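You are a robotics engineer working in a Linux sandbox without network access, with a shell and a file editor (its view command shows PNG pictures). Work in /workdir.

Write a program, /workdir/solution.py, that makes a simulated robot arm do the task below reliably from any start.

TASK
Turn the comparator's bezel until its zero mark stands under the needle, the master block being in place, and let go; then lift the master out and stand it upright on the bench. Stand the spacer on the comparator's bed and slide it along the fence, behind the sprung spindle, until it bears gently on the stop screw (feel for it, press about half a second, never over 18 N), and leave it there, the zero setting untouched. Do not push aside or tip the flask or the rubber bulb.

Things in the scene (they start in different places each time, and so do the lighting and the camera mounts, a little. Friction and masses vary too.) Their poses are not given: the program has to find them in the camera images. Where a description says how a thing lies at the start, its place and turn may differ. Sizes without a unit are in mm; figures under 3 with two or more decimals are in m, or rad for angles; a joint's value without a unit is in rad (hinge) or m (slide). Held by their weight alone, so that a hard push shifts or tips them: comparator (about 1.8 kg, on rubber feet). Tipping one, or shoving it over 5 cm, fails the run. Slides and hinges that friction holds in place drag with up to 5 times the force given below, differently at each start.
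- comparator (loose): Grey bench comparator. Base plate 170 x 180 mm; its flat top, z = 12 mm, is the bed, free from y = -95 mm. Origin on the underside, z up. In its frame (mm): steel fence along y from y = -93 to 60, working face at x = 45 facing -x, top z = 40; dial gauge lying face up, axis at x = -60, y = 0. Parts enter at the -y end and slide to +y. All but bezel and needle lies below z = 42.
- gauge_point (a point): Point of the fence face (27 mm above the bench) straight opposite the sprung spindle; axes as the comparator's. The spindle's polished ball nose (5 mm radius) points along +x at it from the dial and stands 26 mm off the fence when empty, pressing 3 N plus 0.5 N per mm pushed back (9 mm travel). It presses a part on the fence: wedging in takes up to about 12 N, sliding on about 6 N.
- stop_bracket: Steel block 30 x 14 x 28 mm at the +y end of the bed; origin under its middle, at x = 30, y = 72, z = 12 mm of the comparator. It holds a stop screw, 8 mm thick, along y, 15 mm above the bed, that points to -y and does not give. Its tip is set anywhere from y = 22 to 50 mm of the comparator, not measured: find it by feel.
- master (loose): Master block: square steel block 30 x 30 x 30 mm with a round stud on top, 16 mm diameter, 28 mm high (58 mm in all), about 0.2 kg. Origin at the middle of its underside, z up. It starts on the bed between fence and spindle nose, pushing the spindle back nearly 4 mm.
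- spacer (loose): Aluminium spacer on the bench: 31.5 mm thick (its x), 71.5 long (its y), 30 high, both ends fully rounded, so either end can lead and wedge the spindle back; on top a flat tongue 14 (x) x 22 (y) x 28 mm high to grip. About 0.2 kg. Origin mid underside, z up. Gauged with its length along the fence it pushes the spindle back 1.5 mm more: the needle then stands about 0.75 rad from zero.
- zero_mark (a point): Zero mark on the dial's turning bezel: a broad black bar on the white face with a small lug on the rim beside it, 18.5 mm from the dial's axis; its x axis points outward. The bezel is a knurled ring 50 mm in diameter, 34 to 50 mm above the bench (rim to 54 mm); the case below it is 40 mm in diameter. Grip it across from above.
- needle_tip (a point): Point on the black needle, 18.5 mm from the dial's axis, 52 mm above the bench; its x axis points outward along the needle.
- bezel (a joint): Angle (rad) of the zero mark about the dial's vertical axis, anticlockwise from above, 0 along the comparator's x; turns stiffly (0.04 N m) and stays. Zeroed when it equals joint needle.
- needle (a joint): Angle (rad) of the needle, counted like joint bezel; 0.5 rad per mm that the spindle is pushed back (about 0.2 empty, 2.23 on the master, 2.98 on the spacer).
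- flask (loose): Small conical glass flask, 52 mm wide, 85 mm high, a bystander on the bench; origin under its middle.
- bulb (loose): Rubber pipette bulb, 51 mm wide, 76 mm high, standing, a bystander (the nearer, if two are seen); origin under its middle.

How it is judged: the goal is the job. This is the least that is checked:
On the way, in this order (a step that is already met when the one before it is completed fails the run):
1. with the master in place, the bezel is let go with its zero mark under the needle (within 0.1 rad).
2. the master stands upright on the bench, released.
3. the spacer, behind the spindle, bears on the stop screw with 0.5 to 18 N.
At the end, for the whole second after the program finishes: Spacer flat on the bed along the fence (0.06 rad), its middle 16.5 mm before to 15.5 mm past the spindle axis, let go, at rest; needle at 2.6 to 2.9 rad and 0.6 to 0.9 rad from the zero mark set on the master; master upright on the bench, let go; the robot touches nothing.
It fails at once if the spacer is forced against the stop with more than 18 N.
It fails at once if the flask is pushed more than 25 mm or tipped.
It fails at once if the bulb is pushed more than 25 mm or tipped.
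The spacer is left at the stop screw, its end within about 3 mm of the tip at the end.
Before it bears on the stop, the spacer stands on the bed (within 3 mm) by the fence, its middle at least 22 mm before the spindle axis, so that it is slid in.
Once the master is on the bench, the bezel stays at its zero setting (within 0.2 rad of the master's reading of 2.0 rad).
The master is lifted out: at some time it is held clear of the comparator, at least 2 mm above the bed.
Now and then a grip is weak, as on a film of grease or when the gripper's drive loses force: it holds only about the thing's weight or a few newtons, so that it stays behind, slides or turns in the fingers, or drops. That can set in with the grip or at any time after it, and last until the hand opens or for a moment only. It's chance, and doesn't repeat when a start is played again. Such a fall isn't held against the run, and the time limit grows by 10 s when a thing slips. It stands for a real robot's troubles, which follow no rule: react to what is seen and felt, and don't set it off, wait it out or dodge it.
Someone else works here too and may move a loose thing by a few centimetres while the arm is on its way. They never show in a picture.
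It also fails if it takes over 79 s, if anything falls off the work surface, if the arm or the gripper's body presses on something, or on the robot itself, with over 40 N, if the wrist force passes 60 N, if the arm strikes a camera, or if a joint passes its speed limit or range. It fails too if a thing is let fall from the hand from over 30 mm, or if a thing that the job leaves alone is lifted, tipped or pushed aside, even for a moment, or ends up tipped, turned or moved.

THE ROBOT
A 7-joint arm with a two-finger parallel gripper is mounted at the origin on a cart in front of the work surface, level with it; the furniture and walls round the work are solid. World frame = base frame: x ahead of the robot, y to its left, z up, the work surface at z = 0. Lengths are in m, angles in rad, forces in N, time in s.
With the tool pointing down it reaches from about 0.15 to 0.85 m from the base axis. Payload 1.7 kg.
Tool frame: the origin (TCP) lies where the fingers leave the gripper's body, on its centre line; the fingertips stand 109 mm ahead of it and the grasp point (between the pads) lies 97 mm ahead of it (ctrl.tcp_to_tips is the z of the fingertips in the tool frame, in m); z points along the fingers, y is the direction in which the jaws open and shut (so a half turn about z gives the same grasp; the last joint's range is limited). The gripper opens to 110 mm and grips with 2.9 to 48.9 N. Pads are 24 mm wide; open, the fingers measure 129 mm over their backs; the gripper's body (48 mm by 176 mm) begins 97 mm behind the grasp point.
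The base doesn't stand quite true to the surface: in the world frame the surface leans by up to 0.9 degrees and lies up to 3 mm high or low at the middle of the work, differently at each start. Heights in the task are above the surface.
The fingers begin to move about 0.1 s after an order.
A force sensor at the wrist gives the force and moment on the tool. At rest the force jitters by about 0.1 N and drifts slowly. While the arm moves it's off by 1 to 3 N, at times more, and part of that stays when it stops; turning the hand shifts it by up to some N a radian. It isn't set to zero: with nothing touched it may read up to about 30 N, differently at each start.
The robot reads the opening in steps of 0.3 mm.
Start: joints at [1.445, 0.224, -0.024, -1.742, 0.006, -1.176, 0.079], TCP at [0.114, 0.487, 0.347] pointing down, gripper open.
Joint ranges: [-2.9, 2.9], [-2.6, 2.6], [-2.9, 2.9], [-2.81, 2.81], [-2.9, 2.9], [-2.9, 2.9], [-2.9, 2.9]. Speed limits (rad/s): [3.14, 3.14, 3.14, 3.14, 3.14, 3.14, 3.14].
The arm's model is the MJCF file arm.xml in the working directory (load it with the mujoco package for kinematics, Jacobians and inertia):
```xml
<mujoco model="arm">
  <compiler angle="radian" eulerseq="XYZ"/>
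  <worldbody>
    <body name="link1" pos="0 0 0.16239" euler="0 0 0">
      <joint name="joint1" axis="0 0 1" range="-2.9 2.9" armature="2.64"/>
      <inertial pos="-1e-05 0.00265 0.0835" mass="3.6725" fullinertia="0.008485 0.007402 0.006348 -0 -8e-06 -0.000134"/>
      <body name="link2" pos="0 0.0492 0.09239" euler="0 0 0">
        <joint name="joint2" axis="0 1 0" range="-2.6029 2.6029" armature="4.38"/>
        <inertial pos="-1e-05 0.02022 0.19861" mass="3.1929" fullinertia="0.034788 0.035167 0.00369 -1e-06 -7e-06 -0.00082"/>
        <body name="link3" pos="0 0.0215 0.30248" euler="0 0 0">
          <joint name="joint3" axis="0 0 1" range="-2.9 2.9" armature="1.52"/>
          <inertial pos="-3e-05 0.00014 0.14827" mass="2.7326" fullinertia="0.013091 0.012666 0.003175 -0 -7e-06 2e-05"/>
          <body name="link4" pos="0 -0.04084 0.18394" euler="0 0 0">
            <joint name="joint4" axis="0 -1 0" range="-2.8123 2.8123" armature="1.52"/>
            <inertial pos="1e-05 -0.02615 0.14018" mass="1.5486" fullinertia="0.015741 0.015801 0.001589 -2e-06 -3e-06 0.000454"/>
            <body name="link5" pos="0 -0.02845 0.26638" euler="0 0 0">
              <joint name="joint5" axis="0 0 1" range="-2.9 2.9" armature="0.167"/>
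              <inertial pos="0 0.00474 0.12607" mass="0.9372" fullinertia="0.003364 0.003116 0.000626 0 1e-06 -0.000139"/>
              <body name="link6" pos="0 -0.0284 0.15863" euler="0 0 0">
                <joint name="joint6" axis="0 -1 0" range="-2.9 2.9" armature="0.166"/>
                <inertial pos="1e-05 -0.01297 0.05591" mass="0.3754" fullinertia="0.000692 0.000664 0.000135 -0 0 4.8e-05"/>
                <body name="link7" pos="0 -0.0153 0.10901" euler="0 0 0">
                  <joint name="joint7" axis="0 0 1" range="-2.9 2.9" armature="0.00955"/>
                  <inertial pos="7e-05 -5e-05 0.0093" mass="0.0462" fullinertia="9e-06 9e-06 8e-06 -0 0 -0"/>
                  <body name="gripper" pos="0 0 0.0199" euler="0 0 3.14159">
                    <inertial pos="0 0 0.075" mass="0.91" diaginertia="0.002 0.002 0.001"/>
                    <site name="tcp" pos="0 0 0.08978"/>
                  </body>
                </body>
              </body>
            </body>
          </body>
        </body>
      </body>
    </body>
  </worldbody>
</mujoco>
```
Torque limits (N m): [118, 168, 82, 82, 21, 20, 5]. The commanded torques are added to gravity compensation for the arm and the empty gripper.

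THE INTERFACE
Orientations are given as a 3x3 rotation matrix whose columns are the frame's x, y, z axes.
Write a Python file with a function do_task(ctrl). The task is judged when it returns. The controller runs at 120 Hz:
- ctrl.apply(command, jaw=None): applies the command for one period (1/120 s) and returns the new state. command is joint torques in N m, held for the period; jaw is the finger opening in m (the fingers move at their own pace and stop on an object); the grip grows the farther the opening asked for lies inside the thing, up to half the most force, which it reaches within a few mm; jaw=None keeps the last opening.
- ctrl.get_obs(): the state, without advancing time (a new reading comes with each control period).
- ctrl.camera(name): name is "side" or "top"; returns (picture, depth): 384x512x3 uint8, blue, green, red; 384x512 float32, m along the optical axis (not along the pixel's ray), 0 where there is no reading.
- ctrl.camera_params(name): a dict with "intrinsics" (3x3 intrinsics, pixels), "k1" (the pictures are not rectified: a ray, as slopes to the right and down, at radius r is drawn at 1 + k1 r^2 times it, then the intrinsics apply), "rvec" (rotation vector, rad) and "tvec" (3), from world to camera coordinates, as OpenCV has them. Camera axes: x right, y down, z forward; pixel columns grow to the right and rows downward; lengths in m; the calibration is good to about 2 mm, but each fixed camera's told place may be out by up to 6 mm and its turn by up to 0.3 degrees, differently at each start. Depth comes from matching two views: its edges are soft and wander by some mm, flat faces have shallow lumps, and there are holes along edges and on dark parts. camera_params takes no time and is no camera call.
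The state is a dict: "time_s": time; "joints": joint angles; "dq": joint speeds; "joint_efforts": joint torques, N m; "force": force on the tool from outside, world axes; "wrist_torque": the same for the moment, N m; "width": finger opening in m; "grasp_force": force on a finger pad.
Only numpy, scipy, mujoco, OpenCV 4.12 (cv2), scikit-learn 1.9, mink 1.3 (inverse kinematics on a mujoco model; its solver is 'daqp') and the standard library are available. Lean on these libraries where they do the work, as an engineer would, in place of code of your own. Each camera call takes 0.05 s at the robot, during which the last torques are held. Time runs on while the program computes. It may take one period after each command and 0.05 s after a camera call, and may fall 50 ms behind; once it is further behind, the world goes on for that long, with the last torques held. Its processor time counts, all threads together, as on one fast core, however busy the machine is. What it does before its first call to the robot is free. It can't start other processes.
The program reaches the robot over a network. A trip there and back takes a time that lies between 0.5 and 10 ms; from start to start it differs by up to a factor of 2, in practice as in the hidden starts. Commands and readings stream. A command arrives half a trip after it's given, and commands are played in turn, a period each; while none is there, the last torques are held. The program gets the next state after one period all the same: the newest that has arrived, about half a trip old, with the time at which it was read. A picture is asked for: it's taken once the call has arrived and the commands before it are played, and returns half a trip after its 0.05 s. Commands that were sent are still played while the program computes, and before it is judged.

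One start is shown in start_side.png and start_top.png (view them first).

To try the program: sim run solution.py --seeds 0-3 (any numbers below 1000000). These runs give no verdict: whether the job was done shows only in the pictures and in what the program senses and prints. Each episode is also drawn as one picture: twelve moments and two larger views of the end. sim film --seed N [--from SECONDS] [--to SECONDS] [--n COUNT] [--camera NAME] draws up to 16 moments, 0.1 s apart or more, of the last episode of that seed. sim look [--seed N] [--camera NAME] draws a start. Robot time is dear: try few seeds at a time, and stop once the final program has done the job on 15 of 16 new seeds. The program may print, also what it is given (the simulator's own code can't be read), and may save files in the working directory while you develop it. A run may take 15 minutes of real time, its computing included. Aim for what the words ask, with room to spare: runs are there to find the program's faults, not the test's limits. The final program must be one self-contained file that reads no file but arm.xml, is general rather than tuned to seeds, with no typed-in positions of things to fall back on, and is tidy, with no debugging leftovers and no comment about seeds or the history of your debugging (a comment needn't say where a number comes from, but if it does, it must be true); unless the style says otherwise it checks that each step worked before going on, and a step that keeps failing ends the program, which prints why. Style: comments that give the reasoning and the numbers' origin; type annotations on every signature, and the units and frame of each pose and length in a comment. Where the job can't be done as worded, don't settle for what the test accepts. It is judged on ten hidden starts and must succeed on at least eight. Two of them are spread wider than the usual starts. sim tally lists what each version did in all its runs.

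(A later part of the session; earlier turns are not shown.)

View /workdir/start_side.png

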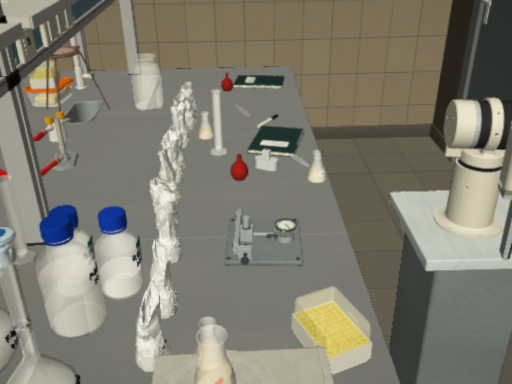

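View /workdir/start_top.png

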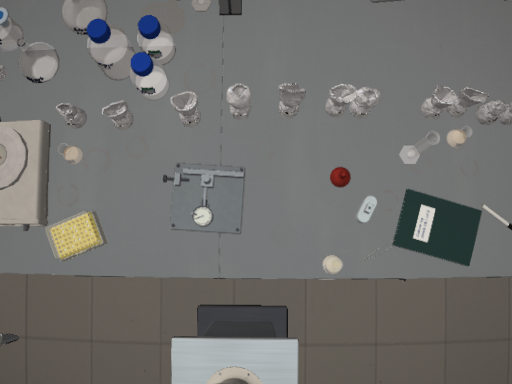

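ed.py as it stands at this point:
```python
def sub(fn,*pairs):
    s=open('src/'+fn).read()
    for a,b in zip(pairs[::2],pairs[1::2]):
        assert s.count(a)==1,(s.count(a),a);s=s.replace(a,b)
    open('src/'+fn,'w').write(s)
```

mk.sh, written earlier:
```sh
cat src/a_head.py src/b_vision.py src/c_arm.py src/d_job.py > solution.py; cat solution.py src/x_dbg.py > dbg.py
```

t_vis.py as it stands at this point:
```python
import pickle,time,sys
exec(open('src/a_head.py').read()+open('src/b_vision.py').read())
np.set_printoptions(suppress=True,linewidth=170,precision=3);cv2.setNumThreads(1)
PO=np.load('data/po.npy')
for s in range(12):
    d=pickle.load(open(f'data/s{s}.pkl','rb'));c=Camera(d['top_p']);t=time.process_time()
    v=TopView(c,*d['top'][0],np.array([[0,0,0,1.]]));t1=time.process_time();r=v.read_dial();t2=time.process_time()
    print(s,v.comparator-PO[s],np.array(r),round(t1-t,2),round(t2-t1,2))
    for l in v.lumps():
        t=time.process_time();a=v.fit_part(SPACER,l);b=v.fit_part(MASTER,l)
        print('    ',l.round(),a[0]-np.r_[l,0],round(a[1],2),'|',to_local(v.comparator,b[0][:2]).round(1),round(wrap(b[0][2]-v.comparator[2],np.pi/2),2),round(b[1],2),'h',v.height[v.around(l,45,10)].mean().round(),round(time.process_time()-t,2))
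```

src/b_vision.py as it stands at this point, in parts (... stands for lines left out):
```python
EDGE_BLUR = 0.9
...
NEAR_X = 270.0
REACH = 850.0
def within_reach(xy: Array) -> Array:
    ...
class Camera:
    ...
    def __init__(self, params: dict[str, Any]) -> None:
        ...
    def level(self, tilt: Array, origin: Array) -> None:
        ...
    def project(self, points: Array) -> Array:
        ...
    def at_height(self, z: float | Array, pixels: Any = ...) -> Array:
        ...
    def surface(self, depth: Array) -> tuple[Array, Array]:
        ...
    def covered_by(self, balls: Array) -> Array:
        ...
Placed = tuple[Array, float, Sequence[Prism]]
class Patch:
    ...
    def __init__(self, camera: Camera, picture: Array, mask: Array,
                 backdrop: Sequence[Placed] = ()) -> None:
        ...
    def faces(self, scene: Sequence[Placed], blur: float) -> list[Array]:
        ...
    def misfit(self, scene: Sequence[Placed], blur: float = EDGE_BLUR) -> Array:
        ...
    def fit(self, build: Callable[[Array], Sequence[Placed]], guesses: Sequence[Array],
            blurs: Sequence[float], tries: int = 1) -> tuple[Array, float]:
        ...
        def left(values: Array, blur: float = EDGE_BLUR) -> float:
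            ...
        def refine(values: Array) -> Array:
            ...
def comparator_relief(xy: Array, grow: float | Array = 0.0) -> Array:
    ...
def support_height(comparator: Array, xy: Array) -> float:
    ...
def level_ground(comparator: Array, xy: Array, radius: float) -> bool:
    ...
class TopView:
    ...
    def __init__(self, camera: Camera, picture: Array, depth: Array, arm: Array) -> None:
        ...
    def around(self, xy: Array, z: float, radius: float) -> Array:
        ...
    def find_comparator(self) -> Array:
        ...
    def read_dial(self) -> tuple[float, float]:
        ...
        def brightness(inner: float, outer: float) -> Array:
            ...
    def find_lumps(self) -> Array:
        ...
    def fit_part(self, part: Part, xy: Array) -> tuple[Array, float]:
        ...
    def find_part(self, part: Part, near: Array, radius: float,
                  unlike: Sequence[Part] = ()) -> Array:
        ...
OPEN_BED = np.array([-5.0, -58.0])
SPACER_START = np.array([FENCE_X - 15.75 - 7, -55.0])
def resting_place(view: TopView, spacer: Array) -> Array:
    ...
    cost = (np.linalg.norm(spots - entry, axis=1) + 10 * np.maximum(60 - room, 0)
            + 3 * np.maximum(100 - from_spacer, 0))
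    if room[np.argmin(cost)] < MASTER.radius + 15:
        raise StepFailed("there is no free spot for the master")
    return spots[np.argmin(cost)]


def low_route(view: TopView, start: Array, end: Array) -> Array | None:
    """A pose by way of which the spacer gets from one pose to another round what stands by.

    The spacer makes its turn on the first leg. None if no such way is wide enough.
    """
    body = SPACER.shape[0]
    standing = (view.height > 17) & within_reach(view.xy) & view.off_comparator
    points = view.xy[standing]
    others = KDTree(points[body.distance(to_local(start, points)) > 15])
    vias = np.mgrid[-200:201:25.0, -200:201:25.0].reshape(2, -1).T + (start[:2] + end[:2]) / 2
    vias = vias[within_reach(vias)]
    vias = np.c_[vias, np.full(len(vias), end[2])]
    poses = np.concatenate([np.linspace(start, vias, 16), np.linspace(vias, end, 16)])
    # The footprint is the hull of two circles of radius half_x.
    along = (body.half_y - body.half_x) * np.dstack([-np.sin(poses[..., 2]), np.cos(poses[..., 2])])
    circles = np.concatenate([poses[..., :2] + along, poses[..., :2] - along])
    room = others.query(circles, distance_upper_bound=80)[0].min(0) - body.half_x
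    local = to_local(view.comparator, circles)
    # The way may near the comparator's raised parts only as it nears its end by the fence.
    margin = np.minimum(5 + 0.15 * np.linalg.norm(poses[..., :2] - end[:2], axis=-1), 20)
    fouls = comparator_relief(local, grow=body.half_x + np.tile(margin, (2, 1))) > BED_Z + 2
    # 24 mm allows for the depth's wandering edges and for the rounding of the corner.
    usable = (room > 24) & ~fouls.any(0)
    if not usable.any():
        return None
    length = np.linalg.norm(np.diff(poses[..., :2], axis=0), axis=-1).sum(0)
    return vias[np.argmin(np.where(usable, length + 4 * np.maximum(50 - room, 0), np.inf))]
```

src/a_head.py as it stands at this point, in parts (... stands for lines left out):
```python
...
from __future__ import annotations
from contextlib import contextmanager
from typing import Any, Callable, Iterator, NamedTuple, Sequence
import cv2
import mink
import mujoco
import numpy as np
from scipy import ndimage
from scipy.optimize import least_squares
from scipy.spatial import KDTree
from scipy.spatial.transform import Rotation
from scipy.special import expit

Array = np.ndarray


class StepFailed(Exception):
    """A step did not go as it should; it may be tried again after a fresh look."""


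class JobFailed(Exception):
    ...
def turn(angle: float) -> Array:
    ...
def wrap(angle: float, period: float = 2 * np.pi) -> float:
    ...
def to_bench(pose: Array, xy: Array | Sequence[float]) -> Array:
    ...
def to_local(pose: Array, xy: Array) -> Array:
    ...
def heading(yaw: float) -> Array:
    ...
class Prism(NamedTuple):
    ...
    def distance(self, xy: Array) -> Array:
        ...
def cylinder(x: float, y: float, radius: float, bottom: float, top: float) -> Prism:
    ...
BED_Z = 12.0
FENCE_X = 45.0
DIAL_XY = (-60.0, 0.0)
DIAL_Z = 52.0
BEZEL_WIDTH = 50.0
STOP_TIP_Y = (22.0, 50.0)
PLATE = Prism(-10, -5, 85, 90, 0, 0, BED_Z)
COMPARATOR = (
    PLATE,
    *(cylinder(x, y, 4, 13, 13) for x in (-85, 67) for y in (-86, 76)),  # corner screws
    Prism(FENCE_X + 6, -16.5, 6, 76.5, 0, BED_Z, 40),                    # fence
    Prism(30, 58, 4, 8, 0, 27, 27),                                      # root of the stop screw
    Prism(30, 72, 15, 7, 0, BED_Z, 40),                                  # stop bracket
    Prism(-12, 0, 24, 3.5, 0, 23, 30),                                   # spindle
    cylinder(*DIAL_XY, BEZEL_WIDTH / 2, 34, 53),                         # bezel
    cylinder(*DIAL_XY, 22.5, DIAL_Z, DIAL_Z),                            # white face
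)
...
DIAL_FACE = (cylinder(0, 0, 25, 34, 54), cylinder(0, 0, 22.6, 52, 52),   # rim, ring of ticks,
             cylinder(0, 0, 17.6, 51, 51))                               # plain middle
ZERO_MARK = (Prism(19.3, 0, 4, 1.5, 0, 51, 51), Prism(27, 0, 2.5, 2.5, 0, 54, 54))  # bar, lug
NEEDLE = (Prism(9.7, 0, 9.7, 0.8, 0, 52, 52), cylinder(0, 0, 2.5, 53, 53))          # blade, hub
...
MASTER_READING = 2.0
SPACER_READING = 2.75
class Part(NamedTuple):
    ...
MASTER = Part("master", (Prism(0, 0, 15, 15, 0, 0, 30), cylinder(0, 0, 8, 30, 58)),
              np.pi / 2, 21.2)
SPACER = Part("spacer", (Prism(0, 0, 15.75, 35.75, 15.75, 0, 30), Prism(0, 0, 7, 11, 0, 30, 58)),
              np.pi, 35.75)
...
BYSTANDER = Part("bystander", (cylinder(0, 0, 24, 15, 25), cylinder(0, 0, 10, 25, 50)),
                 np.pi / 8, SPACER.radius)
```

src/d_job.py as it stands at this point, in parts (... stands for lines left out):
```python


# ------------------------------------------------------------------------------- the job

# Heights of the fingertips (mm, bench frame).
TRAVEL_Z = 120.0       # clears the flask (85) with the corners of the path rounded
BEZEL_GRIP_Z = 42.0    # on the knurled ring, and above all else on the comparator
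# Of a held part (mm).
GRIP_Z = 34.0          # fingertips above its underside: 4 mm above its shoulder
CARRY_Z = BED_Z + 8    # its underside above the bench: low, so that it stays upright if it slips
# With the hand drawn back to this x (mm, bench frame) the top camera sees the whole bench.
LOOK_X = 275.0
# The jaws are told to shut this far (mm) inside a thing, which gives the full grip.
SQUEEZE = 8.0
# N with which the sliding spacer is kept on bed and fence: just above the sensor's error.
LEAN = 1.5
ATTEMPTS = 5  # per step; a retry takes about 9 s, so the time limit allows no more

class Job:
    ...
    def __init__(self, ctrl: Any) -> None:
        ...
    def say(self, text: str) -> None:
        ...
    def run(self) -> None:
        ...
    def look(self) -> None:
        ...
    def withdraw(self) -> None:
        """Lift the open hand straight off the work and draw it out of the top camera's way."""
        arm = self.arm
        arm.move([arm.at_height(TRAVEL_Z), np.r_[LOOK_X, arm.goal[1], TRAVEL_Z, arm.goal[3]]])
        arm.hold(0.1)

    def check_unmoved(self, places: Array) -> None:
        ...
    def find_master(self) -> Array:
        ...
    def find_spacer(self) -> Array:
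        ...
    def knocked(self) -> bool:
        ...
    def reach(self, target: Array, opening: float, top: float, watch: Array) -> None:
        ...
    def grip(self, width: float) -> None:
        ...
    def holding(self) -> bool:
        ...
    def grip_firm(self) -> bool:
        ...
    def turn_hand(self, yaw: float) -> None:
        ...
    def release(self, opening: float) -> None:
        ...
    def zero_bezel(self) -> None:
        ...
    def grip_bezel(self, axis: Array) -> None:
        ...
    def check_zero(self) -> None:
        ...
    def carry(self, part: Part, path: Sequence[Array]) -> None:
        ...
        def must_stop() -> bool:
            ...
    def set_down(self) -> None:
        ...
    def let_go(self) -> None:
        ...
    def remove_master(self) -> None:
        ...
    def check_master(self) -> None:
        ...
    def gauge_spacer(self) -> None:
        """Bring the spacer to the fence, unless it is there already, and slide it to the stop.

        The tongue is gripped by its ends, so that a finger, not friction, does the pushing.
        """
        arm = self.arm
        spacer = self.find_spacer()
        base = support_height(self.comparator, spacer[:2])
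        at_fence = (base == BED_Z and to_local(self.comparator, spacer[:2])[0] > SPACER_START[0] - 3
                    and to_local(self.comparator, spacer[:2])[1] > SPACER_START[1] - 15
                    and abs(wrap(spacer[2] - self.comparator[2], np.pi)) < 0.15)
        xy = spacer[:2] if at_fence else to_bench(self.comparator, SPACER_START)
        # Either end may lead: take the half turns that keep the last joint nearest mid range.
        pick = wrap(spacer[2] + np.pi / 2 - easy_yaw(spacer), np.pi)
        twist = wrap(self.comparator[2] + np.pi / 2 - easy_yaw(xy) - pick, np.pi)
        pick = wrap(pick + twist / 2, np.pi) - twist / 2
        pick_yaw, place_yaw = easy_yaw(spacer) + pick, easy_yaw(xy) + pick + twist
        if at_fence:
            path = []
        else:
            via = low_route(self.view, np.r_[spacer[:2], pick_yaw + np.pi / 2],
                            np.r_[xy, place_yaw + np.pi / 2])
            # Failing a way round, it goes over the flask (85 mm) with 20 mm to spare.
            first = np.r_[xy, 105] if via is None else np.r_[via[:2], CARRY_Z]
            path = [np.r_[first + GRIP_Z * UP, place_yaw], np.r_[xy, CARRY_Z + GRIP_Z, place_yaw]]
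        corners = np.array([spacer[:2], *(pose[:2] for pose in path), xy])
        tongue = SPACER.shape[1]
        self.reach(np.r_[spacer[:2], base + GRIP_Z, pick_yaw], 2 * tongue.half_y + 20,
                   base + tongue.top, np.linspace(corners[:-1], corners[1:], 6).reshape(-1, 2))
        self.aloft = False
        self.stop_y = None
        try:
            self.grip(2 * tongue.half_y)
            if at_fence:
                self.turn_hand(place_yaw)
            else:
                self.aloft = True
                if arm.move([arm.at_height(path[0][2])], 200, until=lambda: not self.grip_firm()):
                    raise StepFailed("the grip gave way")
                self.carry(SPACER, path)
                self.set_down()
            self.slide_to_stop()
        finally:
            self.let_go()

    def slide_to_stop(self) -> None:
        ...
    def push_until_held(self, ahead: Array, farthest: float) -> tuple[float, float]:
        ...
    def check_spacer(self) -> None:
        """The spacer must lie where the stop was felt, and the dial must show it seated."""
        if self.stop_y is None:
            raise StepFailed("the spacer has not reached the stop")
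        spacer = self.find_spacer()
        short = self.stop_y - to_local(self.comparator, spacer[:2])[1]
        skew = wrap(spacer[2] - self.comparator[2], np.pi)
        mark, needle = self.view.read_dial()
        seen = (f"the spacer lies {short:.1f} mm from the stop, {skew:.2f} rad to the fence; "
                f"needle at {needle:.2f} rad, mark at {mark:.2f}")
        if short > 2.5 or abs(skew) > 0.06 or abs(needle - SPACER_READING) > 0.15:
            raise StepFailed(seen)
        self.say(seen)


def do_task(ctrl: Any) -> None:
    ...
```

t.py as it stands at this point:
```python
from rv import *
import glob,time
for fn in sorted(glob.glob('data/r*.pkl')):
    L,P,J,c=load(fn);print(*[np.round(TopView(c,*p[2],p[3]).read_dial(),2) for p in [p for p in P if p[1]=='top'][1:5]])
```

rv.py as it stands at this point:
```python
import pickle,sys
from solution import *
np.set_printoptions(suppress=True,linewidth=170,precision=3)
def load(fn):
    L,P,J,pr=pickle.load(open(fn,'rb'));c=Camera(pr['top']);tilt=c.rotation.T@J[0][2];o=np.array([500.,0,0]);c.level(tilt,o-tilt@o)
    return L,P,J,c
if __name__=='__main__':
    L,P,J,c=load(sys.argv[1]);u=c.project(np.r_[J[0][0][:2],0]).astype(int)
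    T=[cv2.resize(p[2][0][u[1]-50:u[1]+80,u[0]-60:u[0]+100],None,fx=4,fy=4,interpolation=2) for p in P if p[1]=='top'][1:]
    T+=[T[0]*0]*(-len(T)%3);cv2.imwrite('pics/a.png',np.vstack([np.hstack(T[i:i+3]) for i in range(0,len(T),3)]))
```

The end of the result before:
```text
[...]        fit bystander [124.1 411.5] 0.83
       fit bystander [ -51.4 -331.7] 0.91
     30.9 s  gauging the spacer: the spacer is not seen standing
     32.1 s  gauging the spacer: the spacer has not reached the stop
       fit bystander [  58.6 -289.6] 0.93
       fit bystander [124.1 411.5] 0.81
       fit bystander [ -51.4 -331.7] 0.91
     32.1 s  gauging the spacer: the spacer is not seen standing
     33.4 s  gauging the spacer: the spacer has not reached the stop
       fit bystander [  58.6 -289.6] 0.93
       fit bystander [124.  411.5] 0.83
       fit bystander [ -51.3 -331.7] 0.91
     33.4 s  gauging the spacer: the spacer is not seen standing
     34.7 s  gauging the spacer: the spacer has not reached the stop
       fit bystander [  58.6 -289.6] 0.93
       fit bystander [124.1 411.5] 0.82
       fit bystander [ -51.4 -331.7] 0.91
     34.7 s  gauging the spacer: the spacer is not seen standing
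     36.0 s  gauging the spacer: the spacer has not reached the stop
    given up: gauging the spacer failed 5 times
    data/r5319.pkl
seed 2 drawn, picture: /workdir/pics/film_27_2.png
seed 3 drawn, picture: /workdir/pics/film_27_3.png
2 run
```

```bash
cd /workdir; python rv.py data/r5319.pkl
```

View /workdir/pics/film_27_3.png

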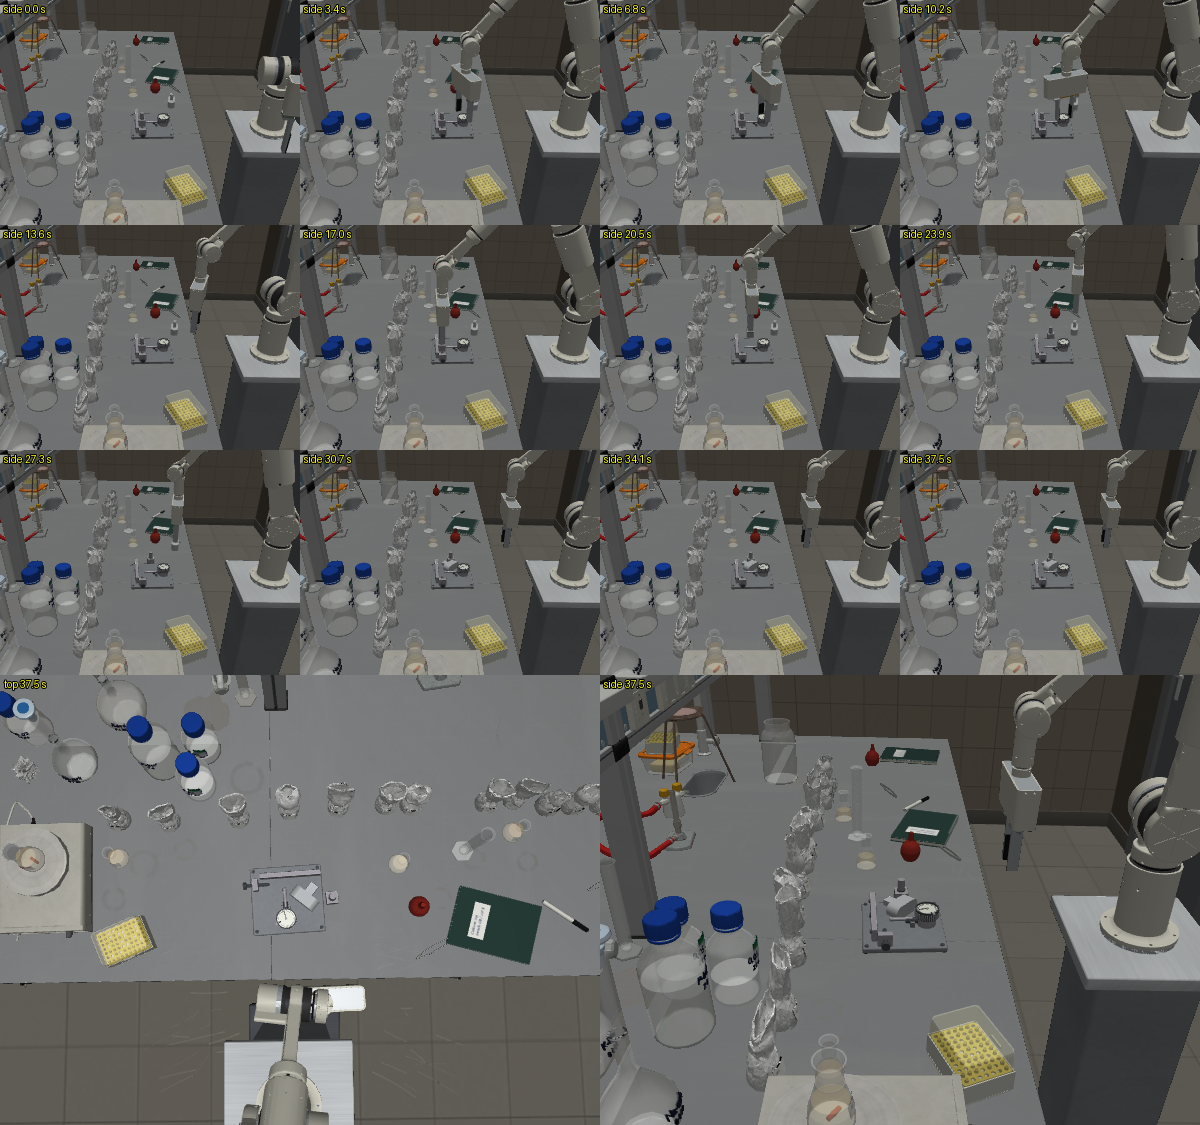

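```bash
cd /workdir; python - <<'E'
from ed import sub
s=open('src/b_vision.py').read()
i=s.index('def low_route')
s=s[:i]+'''def low_route(view: TopView, start: Array, end: Array) -> Array | None:
    """Three poses, the last being `end`, that take the spacer round whatever stands by.

    The shortest roomy one of many evenly sampled routes; None if none is wide enough.
    """
    body = SPACER.shape[0]
    count, cell = 4000, 3.0  # routes; mm of the clearance maps
    low, high = np.minimum(start[:2], end[:2]) - 110, np.maximum(start[:2], end[:2]) + 110
    draws = qmc.Halton(5, scramble=False).random(count)
    turning_leg = (3 * draws[:, 4]).astype(int)
    corners = np.array([np.tile(start, (count, 1)),
                        *(np.c_[low + (high - low) * draws[:, 2 * leg:2 * leg + 2],
                                np.where(turning_leg <= leg, end[2], start[2])] for leg in (0, 1)),
                        np.tile(end, (count, 1))])
    poses = np.linspace(corners[:-1], corners[1:], 16).reshape(-1, count, 3)

    # In the way: what could reach the spacer's underside, and the drop beyond the bench's edge.
    points = view.xy[((view.height > CARRY_Z - 2) | (view.height < -30)) & view.off_comparator]
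    points = points[body.distance(to_local(start, points)) > 15]
    grid = np.mgrid[low[0] - 30:high[0] + 30:cell, low[1] - 30:high[1] + 30:cell].transpose(1, 2, 0)
    cells = np.round((points - grid[0, 0]) / cell).astype(int)
    taken = np.zeros(grid.shape[:2], bool)
    taken[tuple(cells[np.all((cells >= 0) & (cells < taken.shape), axis=1)].T)] = True

    def room_from(obstacles: Array) -> Array:
        """The spacer's clearance (mm) at each pose; it is taken as three circles in a row."""
        distance = cell * ndimage.distance_transform_edt(~obstacles)
        along = np.dstack([-np.sin(poses[..., 2]), np.cos(poses[..., 2])])
        centres = poses[..., :2] + np.multiply.outer([-1, 0, 1], (body.half_y - body.half_x) * along)
        index = np.round((centres - grid[0, 0]) / cell).astype(int)
        return distance[index[..., 0], index[..., 1]].min(0) - body.half_x

    # 24 mm allows for the depth's wandering edges and for rounded corners. The margin tapers
    # off towards the two ends, where the spacer stands nearer to things than that.
    from_start, from_end = (np.linalg.norm(poses[..., :2] - p[:2], axis=-1) for p in (start, end))
    room = room_from(taken)
    raised = comparator_relief(to_local(view.comparator, grid)) > CARRY_Z - 2
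    usable = np.all((room > np.minimum(8 + 0.4 * from_start, 24))
                    & (room_from(raised) > np.minimum(0.2 * np.minimum(from_start, from_end), 14)), 0)
    if not usable.any():
        return None
    length = np.linalg.norm(np.diff(corners[..., :2], axis=0), axis=-1).sum(0)
    cramp = np.maximum(np.minimum(15 + 0.5 * from_start, 50) - room, 0).max(0)
    return corners[1:, np.argmin(np.where(usable, length + 4 * cramp, np.inf))]
'''
s=s.replace('''-55.0])
''','''-55.0])
# Underside of a carried part above the bench, mm: low, so that it lands upright if it slips.
CARRY_Z = BED_Z + 8
''')
open('src/b_vision.py','w').write(s)
sub('a_head.py','import expit\n','import expit\nfrom scipy.stats import qmc\n')
s=open('src/d_job.py').read()
i=s.index('        if at_fence:\n            path = []');j=s.index('        corners = np.array([spacer')
s=s[:i]+'''        path = []
        if not at_fence:
            end = np.r_[xy, place_yaw + np.pi / 2]
            route = low_route(self.view, np.r_[spacer[:2], pick_yaw + np.pi / 2], end)
            # Failing a way round, it goes over the flask (85 mm) with 20 mm to spare.
            route, z = ([end], 105.0) if route is None else (route, CARRY_Z)
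            path = [np.r_[pose[:2], z + GRIP_Z, pose[2] - np.pi / 2] for pose in route]
            if z > CARRY_Z:
                path.append(np.r_[xy, CARRY_Z + GRIP_Z, place_yaw])
'''+s[j:]
open('src/d_job.py','w').write(s)
sub('d_job.py','''# Of a held part (mm).
GRIP_Z = 34.0          # fingertips above its underside: 4 mm above its shoulder
CARRY_Z = BED_Z + 8    # its underside above the bench: low, so that it stays upright if it slips
''','''# Fingertips above a gripped part's underside, mm: 4 above its shoulder, for the deepest hold.
GRIP_Z = 34.0
''','''        at_fence = (base == BED_Z and to_local(self.comparator, spacer[:2])[0] > SPACER_START[0] - 3
                    and to_local(self.comparator, spacer[:2])[1] > SPACER_START[1] - 15
''','''        at_fence = (base == BED_Z
                    and np.all(to_local(self.comparator, spacer[:2]) > SPACER_START - (3, 15))
''')
E
sh mk.sh; cat > t.py <<'E'
from rv import *
import glob,time
T=[]
for fn in sorted(glob.glob('data/r*.pkl')):
    L,P,J,c=load(fn);tp=[p for p in P if p[1]=='top'];p=tp[4 if '2796' in fn or '1586' in fn else 3]
    v=TopView(c,*p[2],p[3]);s=v.find_part(SPACER,np.zeros(2),REACH,(BYSTANDER,MASTER));e=np.r_[to_bench(v.comparator,SPACER_START),s[2]+wrap(v.comparator[2]-s[2],np.pi)]
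    t=time.process_time();r=low_route(v,s,e);print(fn,r is not None,round(time.process_time()-t,2))
    im=cv2.resize(v.picture,None,fx=2,fy=2)
    if r is not None:
        r=np.vstack([s,r])
        for q in np.linspace(r[:-1],r[1:],5).reshape(-1,3):
            a=np.linspace(0,6.28,30);o=np.c_[15.75*np.cos(a),15.75*np.sin(a)+20*np.sign(np.sin(a))]
            cv2.polylines(im,[(2*c.project(np.c_[to_bench(q,o),np.full(30,25)])).astype(np.int32)],True,(0,255,255))
    T.append(im[260:580,380:840])
T+=[T[0]*0]*(-len(T)%4);cv2.imwrite('pics/a.png',np.vstack([np.hstack(T[i:i+4]) for i in range(0,len(T),4)]))
E
OMP_NUM_THREADS=1 OPENBLAS_NUM_THREADS=1 python t.py
```

View /workdir/pics/a.png

```text
data/r1586.pkl False 0.07
data/r2453.pkl True 0.05
data/r2767.pkl True 0.06
data/r2796.pkl True 0.06
data/r4048.pkl True 0.07
data/r5319.pkl False 0.06
data/r57.pkl True 0.06
data/r5906.pkl True 0.07
data/r5984.pkl True 0.06
data/r6238.pkl True 0.06
data/r7489.pkl True 0.07
data/r7704.pkl False 0.06
data/r9183.pkl True 0.07
data/r9648.pkl True 0.06
```

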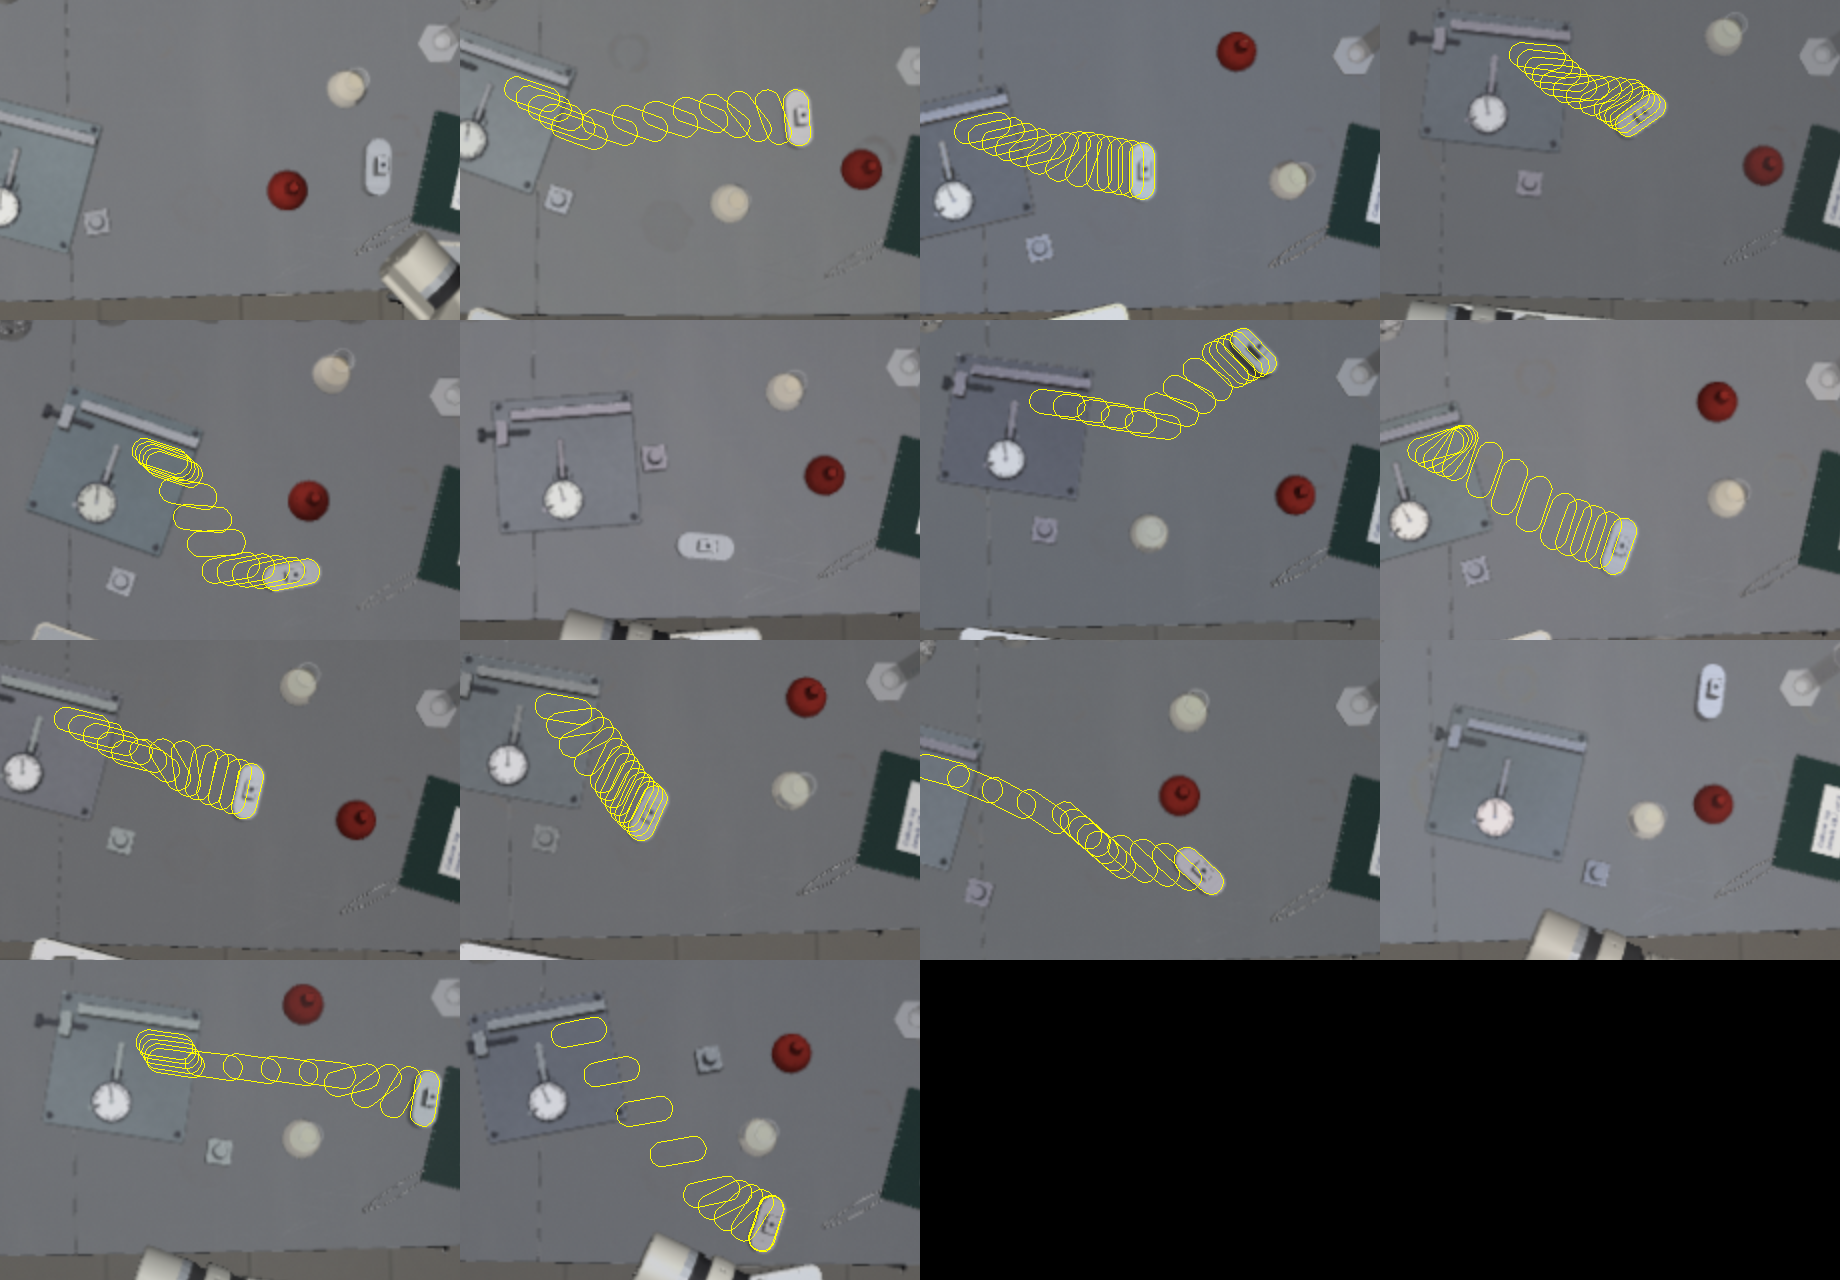

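```bash
cd /workdir; python - <<'E'
from ed import sub
sub('b_vision.py','4000, 3.0','20000, 3.0')
sub('d_job.py','''# With the hand drawn back to this x (mm, bench frame) the top camera sees the whole bench.
LOOK_X = 275.0''','''# With the hand drawn back to this x, and no further aside than this y (mm, bench frame), the
# top camera sees the whole bench.
LOOK_X = 250.0
LOOK_Y = 100.0''','''        arm.move([arm.at_height(TRAVEL_Z), np.r_[LOOK_X, arm.goal[1], TRAVEL_Z''','''        y = np.clip(arm.goal[1], -LOOK_Y, LOOK_Y)
        arm.move([arm.at_height(TRAVEL_Z), np.r_[LOOK_X, y, TRAVEL_Z''',
'''        if short > 2.5 or abs(skew) > 0.06 or abs(needle - SPACER_READING) > 0.15:
''','''        if abs(wrap(mark - self.zero)) > 0.15:
            raise JobFailed(f"the zero setting has been disturbed: {seen}")
        if short > 2.5 or abs(skew) > 0.06 or abs(needle - SPACER_READING) > 0.15:
''')
E
sh mk.sh; OMP_NUM_THREADS=1 OPENBLAS_NUM_THREADS=1 python t.py; awk 'length>100{print FILENAME":"FNR": "$0}' src/[a-d]*.py; cat src/d_job.py
```

```text
data/r1586.pkl False 0.4
data/r2453.pkl True 0.27
data/r2767.pkl True 0.4
data/r2796.pkl True 0.3
data/r4048.pkl True 0.31
data/r5319.pkl False 0.28
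data/r57.pkl True 0.25
data/r5906.pkl True 0.38
data/r5984.pkl True 0.29
data/r6238.pkl True 0.3
data/r7489.pkl True 0.31
data/r7704.pkl False 0.28
data/r9183.pkl True 0.34
data/r9648.pkl True 0.28
src/b_vision.py:329:         centres = poses[..., :2] + np.multiply.outer([-1, 0, 1], (body.half_y - body.half_x) * along)
src/b_vision.py:339:                     & (room_from(raised) > np.minimum(0.2 * np.minimum(from_start, from_end), 14)), 0)
src/c_arm.py:93:         balls += [(*(tips + y * across + z * UP), 55) for y in range(-70, 71, 35) for z in (130, 180)]


# ------------------------------------------------------------------------------- the job

# Heights of the fingertips (mm, bench frame).
TRAVEL_Z = 120.0       # clears the flask (85) with the corners of the path rounded
BEZEL_GRIP_Z = 42.0    # on the knurled ring, and above all else on the comparator
# Fingertips above a gripped part's underside, mm: 4 above its shoulder, for the deepest hold.
GRIP_Z = 34.0
# With the hand drawn back to this x, and no further aside than this y (mm, bench frame), the
# top camera sees the whole bench.
LOOK_X = 250.0
LOOK_Y = 100.0
# The jaws are told to shut this far (mm) inside a thing, which gives the full grip.
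SQUEEZE = 8.0
# N with which the sliding spacer is kept on bed and fence: just above the sensor's error.
LEAN = 1.5
ATTEMPTS = 5  # per step; a retry takes about 9 s, so the time limit allows no more


class Job:
    """The three steps, each with its check."""

    def __init__(self, ctrl: Any) -> None:
        self.top, self.side = (Camera(ctrl.camera_params(name)) for name in ("top", "side"))
        self.arm = arm = Arm(ctrl)
        # Each camera's turn is out by up to 0.3 degrees, so the bench's lean is their mean.
        slopes = np.mean([camera.surface(arm.picture(name)[1])[0]
                          for name, camera in (("top", self.top), ("side", self.side))], axis=0)
        arm.tilt = Rotation.from_rotvec([slopes[1], -slopes[0], 0]).as_matrix()
        arm.origin = np.array([500.0, 0.0, 0.0])  # mid reach, where the bench is near z = 0
        arm.origin -= arm.tilt @ arm.origin
        for camera in (self.top, self.side):
            camera.level(arm.tilt, arm.origin)
        self.calibrated = False     # whether the arm's frame has been matched to the camera's
        self.zero = MASTER_READING  # the needle's angle on the master
        self.held_width = 0.0       # of what was last gripped, mm
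        self.aloft = False          # whether a gripped part has been lifted and not yet set down
        self.master_at = np.array([FENCE_X - 15, 0.0])  # last known place, mm, comparator frame
        self.stop_y: float | None = None  # spacer's middle at the stop, mm, comparator frame
        self.look()

    def say(self, text: str) -> None:
        """Print a line of the log."""
        print(f"{self.arm.state['time_s']:5.1f} s  {text}")

    def run(self) -> None:
        """Do each step until its check passes."""
        for name, act, check in (("zeroing the bezel", self.zero_bezel, self.check_zero),
                                 ("taking the master out", self.remove_master, self.check_master),
                                 ("gauging the spacer", self.gauge_spacer, self.check_spacer)):
            for _ in range(ATTEMPTS):
                try:
                    act()
                except StepFailed as trouble:
                    self.say(f"{name}: {trouble}")
                self.withdraw()
                self.look()
                try:
                    check()
                    break
                except StepFailed as trouble:
                    self.say(f"{name}: {trouble}")
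            else:
                raise JobFailed(f"{name} failed {ATTEMPTS} times")

    # Looking.

    def look(self) -> None:
        """Survey the bench from above, and keep a side picture to notice later changes by."""
        for _ in range(ATTEMPTS):
            self.side_picture = self.arm.picture("side")[0]
            try:
                self.view = TopView(self.top, *self.arm.picture("top"), self.arm.outline())
                self.comparator = self.view.comparator  # pose
                return
            except StepFailed as trouble:
                self.say(str(trouble))
            finally:
                self.arm.resume()
        raise JobFailed("the bench could not be surveyed")

    def withdraw(self) -> None:
        """Lift the open hand straight off the work and draw it out of the top camera's way."""
        arm = self.arm
        y = np.clip(arm.goal[1], -LOOK_Y, LOOK_Y)
        arm.move([arm.at_height(TRAVEL_Z), np.r_[LOOK_X, y, TRAVEL_Z, arm.goal[3]]])
        arm.hold(0.1)

    def check_unmoved(self, places: Array) -> None:
        """Make sure that nothing has changed round some points (mm, bench frame) since `look`.

        The hand hides them from the top camera by now, but the side camera sees under it.
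        """
        self.arm.hold(0.05)
        picture = self.arm.picture("side")[0]
        watched = self.side.covered_by(np.array([(*xy, 25, 55) for xy in places]))
        watched &= ~self.side.covered_by(self.arm.outline())
        # Pictures of an unchanged scene differ by only a few grey levels.
        changed = cv2.absdiff(picture, self.side_picture)[watched].max(axis=1) > 15
        self.arm.resume()
        if changed.sum() > 20:
            raise StepFailed("something has been moved")

    def find_master(self) -> Array:
        """Pose of the master, looked for within 60 mm of where it was last known to be."""
        return self.view.find_part(MASTER, to_bench(self.comparator, self.master_at), 60)

    def find_spacer(self) -> Array:
        """Pose of the spacer, wherever it is."""
        return self.view.find_part(SPACER, np.zeros(2), REACH, unlike=(BYSTANDER, MASTER))

    # Handling.

    def knocked(self) -> bool:
        """Whether the force is more than the sensor's error on the move."""
        return np.linalg.norm(self.arm.force) > 8

    def reach(self, target: Array, opening: float, top: float, watch: Array) -> None:
        """Bring the open fingers down to a hand pose, round a thing whose top is at z = `top`.

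        Just above it they stop for a last look at the points `watch` (mm, bench frame).
        """
        arm = self.arm
        arm.jaw = opening
        arm.move([np.r_[target[:2], z, target[3]] for z in (TRAVEL_Z, top + 22)])
        self.check_unmoved(watch)
        arm.tare()
        if arm.move([target], speed=80, until=self.knocked):
            # Near the end it is the shoulder of a part that stands a little high: grip there.
            if arm.pose[2] > target[2] + 12:
                raise StepFailed("the fingers met something on the way down")
            arm.move([arm.at_height(arm.pose[2] + 4)])

    def grip(self, width: float) -> None:
        """Shut the jaws on a thing `width` mm wide, yielding so that it is not pushed aside."""
        arm = self.arm
        self.held_width = width
        for _ in range(2):
            arm.tare()
            with arm.yielding([heading(arm.goal[3]), UP]):
                while arm.jaw > width - SQUEEZE:
                    arm.jaw -= 35 * DT  # mm/s; yielding as fast as one finger moves takes 4 N
                    arm.step()
                arm.hold(0.4)
            if self.grip_firm():
                return
            self.say(f"poor grip: {arm.width:.1f} mm, {arm.state['grasp_force']:.0f} N")
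            self.release(width + 12)
        raise StepFailed("no firm grip")

    def holding(self) -> bool:
        """Whether the thing is still between the fingers."""
        return self.arm.width > self.held_width - 3

    def grip_firm(self) -> bool:
        """Whether it sits squarely there, pressed with most of the usual 24 N."""
        return abs(self.arm.width - self.held_width) < 3 and self.arm.state["grasp_force"] > 17

    def turn_hand(self, yaw: float) -> None:
        """Turn the shut hand to a yaw (bench frame), letting it float on what it holds."""
        arm = self.arm
        # Slowly, so that the last joint does not overshoot against the drag.
        steps = round((0.4 + 1.5 * abs(yaw - arm.goal[3])) / DT)
        with arm.yielding(np.eye(3)):
            for stride in (yaw - arm.goal[3]) * np.diff(smooth_step(np.linspace(0, 1, steps))):
                arm.goal[3] += stride
                arm.step()
            arm.hold(1.0, until=lambda: abs(arm.pose[3] - yaw) < 0.01)

    def release(self, opening: float) -> None:
        """Open the jaws to a width (mm)."""
        arm = self.arm
        arm.jaw = opening
        arm.hold(1.5, until=lambda: arm.width > opening - 2)

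    # Step 1: the bezel.

    def zero_bezel(self) -> None:
        """Turn the zero mark to the needle; the first time, also calibrate the arm's frame."""
        arm = self.arm
        mark, needle = self.view.read_dial()
        if abs(needle - MASTER_READING) > 0.3:
            raise StepFailed(f"the needle is at {needle:.2f} rad: the master is not in place")
        # The thin needle is read to 0.03 rad only: the known value is the better if they agree.
        self.zero = MASTER_READING if abs(needle - MASTER_READING) < 0.12 else needle
        angle = wrap(self.zero - mark)
        axis = to_bench(self.comparator, DIAL_XY)
        # Jaws 45 degrees to either side of the mark miss its lug. The turning grip is the one
        # that leaves the last joint nearest mid range.
        yaw = easy_yaw(axis) - angle / 2
        yaw += wrap(self.comparator[2] + mark + np.pi / 4 - yaw, np.pi / 2)
        opening = BEZEL_WIDTH + (12 if self.calibrated else 38)
        try:
            if self.calibrated:
                self.reach(np.r_[axis, BEZEL_GRIP_Z, yaw], opening, DIAL_Z, axis[None])
            else:
                # Of two grips at right angles, the first is the one more nearly along the
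                # fence: there the fingers can go down to the bed without meeting the spindle.
                other = yaw + np.copysign(np.pi / 2, easy_yaw(axis) - yaw)
                first, yaw = sorted((yaw, other), key=lambda a: abs(np.cos(a - self.comparator[2])))
                self.reach(np.r_[axis, BED_Z + 7, first], opening, DIAL_Z, axis[None])
                if not arm.feel(-UP, 16):
                    raise StepFailed("the bed was not felt")
                arm.shift_frame((arm.pose[2] - BED_Z) * UP)
                arm.move([arm.at_height(BEZEL_GRIP_Z)])
                self.grip_bezel(axis)
                self.release(opening)
                arm.move([np.r_[axis, BEZEL_GRIP_Z, yaw]])
            self.grip_bezel(axis)
            self.calibrated = True
            self.turn_hand(arm.pose[3] + angle)
        finally:
            self.release(BEZEL_WIDTH + 24)

    def grip_bezel(self, axis: Array) -> None:
        """Grip the bezel, and learn how far along the jaws it is from where it was seen.

        `axis` is the dial's axis as seen (mm, bench frame).
        """
        self.grip(BEZEL_WIDTH)
        across = heading(self.arm.pose[3])
        self.arm.shift_frame((self.arm.pose[:2] - axis) @ across[:2] * across)

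    def check_zero(self) -> None:
        """The mark must be well within the 0.1 rad allowed."""
        mark, needle = self.view.read_dial()
        if not self.calibrated or abs(wrap(mark - self.zero)) > 0.06:
            raise StepFailed(f"the mark is at {mark:.2f} rad, the needle at {needle:.2f}")
        self.say(f"bezel zeroed: mark at {mark:.2f} rad, needle at {needle:.2f}")

    def carry(self, part: Part, path: Sequence[Array]) -> None:
        """Take the held part through hand poses."""
        arm = self.arm

        def must_stop() -> bool:
            """A weakened grip ends the trip at the first place where the part can stand."""
            if self.knocked() or not self.holding():
                return True
            # Above TRAVEL_Z it is passing over bystanders.
            return (not self.grip_firm() and arm.pose[2] < TRAVEL_Z
                    and level_ground(self.comparator, arm.goal[:2], part.radius))

        arm.tare()
        if arm.move(path, speed=220, until=must_stop):
            raise StepFailed("the part met something" if self.knocked() else "the grip gave way")

    def set_down(self) -> None:
        """Lower the held part until it is felt to stand."""
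        arm = self.arm
        standing = support_height(self.comparator, arm.pose[:2]) + GRIP_Z
        arm.tare()
        # A part that has slid down in the fingers lands early, so the quick stretch feels too.
        landed = arm.goal[2] > standing + 5 and arm.move(
            [arm.at_height(standing + 4)], speed=50, until=lambda: arm.force[2] > 3)
        if not (landed or arm.feel(-UP, 9)):
            raise StepFailed("nothing was felt under the part")
        self.aloft = False

    def let_go(self) -> None:
        """Open the hand, having first stood the part down if it is still held in the air."""
        try:
            if self.aloft and self.holding():
                self.set_down()
        finally:
            self.release(self.held_width + 20)

    # Step 2: the master.

    def remove_master(self) -> None:
        """Lift the master from behind the spindle and stand it on the bench."""
        arm = self.arm
        master = self.find_master()
        base = support_height(self.comparator, master[:2])
        spot = resting_place(self.view, self.find_spacer())
        # Jaws along the fence: yielding to the grip then presses on neither fence nor spindle.
        yaw = easy_yaw(master) + wrap(self.comparator[2] + np.pi / 2 - easy_yaw(master), np.pi)
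        stud = MASTER.shape[1]
        self.reach(np.r_[master[:2], base + GRIP_Z, yaw], 2 * stud.half_y + 18, base + stud.top,
                   np.array([master[:2], spot]))
        self.aloft = False
        try:
            self.grip(2 * stud.half_y)
            self.aloft = True
            low = CARRY_Z + GRIP_Z
            path = [np.r_[spot, low, yaw]]
            lifted = low
            if to_local(self.comparator, master[:2])[1] > -30:
                # By the spindle it comes straight up, above all the comparator's parts (42 mm).
                lifted = 43 + GRIP_Z
                path = [np.r_[to_bench(self.comparator, (18, -40)), lifted, yaw],
                        np.r_[to_bench(self.comparator, OPEN_BED), low, yaw], *path]
            # The limit lies above the spindle's drag and below the comparator's weight.
            if arm.move([arm.at_height(lifted)], speed=80, until=lambda: arm.force[2] < -15):
                raise StepFailed("the master is stuck")
            self.carry(MASTER, path)
        finally:
            self.master_at = to_local(self.comparator, arm.pose[:2])
            self.let_go()

    def check_master(self) -> None:
        """The master must be seen standing, clear of the plate."""
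        master = self.find_master()
        if PLATE.distance(to_local(self.comparator, master[:2])) < MASTER.radius:
            raise StepFailed("the master is not on the bench")
        self.say("the master stands on the bench")

    # Step 3: the spacer.

    def gauge_spacer(self) -> None:
        """Bring the spacer to the fence, unless it is there already, and slide it to the stop.

        The tongue is gripped by its ends, so that a finger, not friction, does the pushing.
        """
        arm = self.arm
        spacer = self.find_spacer()
        base = support_height(self.comparator, spacer[:2])
        at_fence = (base == BED_Z
                    and np.all(to_local(self.comparator, spacer[:2]) > SPACER_START - (3, 15))
                    and abs(wrap(spacer[2] - self.comparator[2], np.pi)) < 0.15)
        xy = spacer[:2] if at_fence else to_bench(self.comparator, SPACER_START)
        # Either end may lead: take the half turns that keep the last joint nearest mid range.
        pick = wrap(spacer[2] + np.pi / 2 - easy_yaw(spacer), np.pi)
        twist = wrap(self.comparator[2] + np.pi / 2 - easy_yaw(xy) - pick, np.pi)
        pick = wrap(pick + twist / 2, np.pi) - twist / 2
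        pick_yaw, place_yaw = easy_yaw(spacer) + pick, easy_yaw(xy) + pick + twist
        path = []
        if not at_fence:
            end = np.r_[xy, place_yaw + np.pi / 2]
            route = low_route(self.view, np.r_[spacer[:2], pick_yaw + np.pi / 2], end)
            # Failing a way round, it goes over the flask (85 mm) with 20 mm to spare.
            route, z = ([end], 105.0) if route is None else (route, CARRY_Z)
            path = [np.r_[pose[:2], z + GRIP_Z, pose[2] - np.pi / 2] for pose in route]
            if z > CARRY_Z:
                path.append(np.r_[xy, CARRY_Z + GRIP_Z, place_yaw])
        corners = np.array([spacer[:2], *(pose[:2] for pose in path), xy])
        tongue = SPACER.shape[1]
        self.reach(np.r_[spacer[:2], base + GRIP_Z, pick_yaw], 2 * tongue.half_y + 20,
                   base + tongue.top, np.linspace(corners[:-1], corners[1:], 6).reshape(-1, 2))
        self.aloft = False
        self.stop_y = None
        try:
            self.grip(2 * tongue.half_y)
            if at_fence:
                self.turn_hand(place_yaw)
            else:
                self.aloft = True
                if arm.move([arm.at_height(path[0][2])], 200, until=lambda: not self.grip_firm()):
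                    raise StepFailed("the grip gave way")
                self.carry(SPACER, path)
                self.set_down()
            self.slide_to_stop()
        finally:
            self.let_go()

    def slide_to_stop(self) -> None:
        """Slide the held spacer along the fence until the stop holds it, and press briefly."""
        arm = self.arm
        inward, ahead = heading(self.comparator[2]), heading(self.comparator[2] + np.pi / 2)
        body = SPACER.shape[0]
        # By the spacer's shape and the nose's, wedging lasts from y = -34 to -20 mm (its middle,
        # comparator frame). The stop holds it at -13.75 at the earliest, so they are told apart.
        earliest, latest = np.array(STOP_TIP_Y) - body.half_y
        gap = FENCE_X - body.half_x - to_local(self.comparator, arm.pose[:2])[0]
        with arm.yielding([UP], -LEAN * UP):
            if not arm.feel(inward, gap + 9):
                raise StepFailed("the fence was not felt")
        with arm.yielding([UP, inward], LEAN * (inward - UP)):
            y, push = self.push_until_held(ahead, latest + 5)
        # Ease off, so that nothing springs when the fingers open.
        with arm.yielding([UP, inward, ahead], LEAN * (ahead - UP)):
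            arm.hold(0.5)
        if y < earliest - 4:
            raise StepFailed(f"the spacer jammed at y = {y:.0f} mm")
        self.stop_y = y
        self.say(f"stop felt at y = {y:.1f} mm, pushing with {push:.1f} N")

    def push_until_held(self, ahead: Array, farthest: float) -> tuple[float, float]:
        """Push along `ahead` (bench frame) until the spacer has stood still for half a second.

        Returns the y of its middle and the push; y and `farthest` are mm, comparator frame.
        """
        arm = self.arm
        # N at which the hand stops advancing: over the 12 that wedging may take, or the 6 of
        # sliding if it is wedged in already, and under the 18 allowed at the stop.
        limit = 14.0 if to_local(self.comparator, arm.pose[:2])[1] < -20 else 10.0
        push = 0.0  # N, smoothed over 0.08 s
        window = round(0.6 / DT)
        trail: list[float] = []
        while len(trail) * DT < 15:
            y = to_local(self.comparator, arm.pose[:2])[1]
            trail.append(y)
            push += 0.1 * (-arm.force @ ahead - push)
            if len(trail) > window:
                progress = y - trail[-window]
                if progress < 0.3 and push > limit - 1.5:
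                    return y, push
                # Wedged in and sliding, the push is all friction. The stop gets 5 N on top.
                if y > -24 and progress > 2:
                    limit = min(limit, max(push, 2.0) + 5)
            if not self.grip_firm():
                raise StepFailed("the grip gave way")
            if y > farthest:
                break
            # mm/s: slows down over the last 4 N, and backs off above the limit.
            arm.step(np.clip(3 * (limit + arm.force @ ahead), -12, 12) * ahead)
        raise StepFailed("the stop was not felt")

    def check_spacer(self) -> None:
        """The spacer must lie where the stop was felt, and the dial must show it seated."""
        if self.stop_y is None:
            raise StepFailed("the spacer has not reached the stop")
        spacer = self.find_spacer()
        short = self.stop_y - to_local(self.comparator, spacer[:2])[1]
        skew = wrap(spacer[2] - self.comparator[2], np.pi)
        mark, needle = self.view.read_dial()
        seen = (f"the spacer lies {short:.1f} mm from the stop, {skew:.2f} rad to the fence; "
                f"needle at {needle:.2f} rad, mark at {mark:.2f}")
        if abs(wrap(mark - self.zero)) > 0.15:
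            raise JobFailed(f"the zero setting has been disturbed: {seen}")
        if short > 2.5 or abs(skew) > 0.06 or abs(needle - SPACER_READING) > 0.15:
            raise StepFailed(seen)
        self.say(seen)


def do_task(ctrl: Any) -> None:
    """Do the job, or print why it was given up."""
    try:
        Job(ctrl).run()
    except (JobFailed, StepFailed) as trouble:
        print(f"given up: {trouble}")
    else:
        print("done")
```

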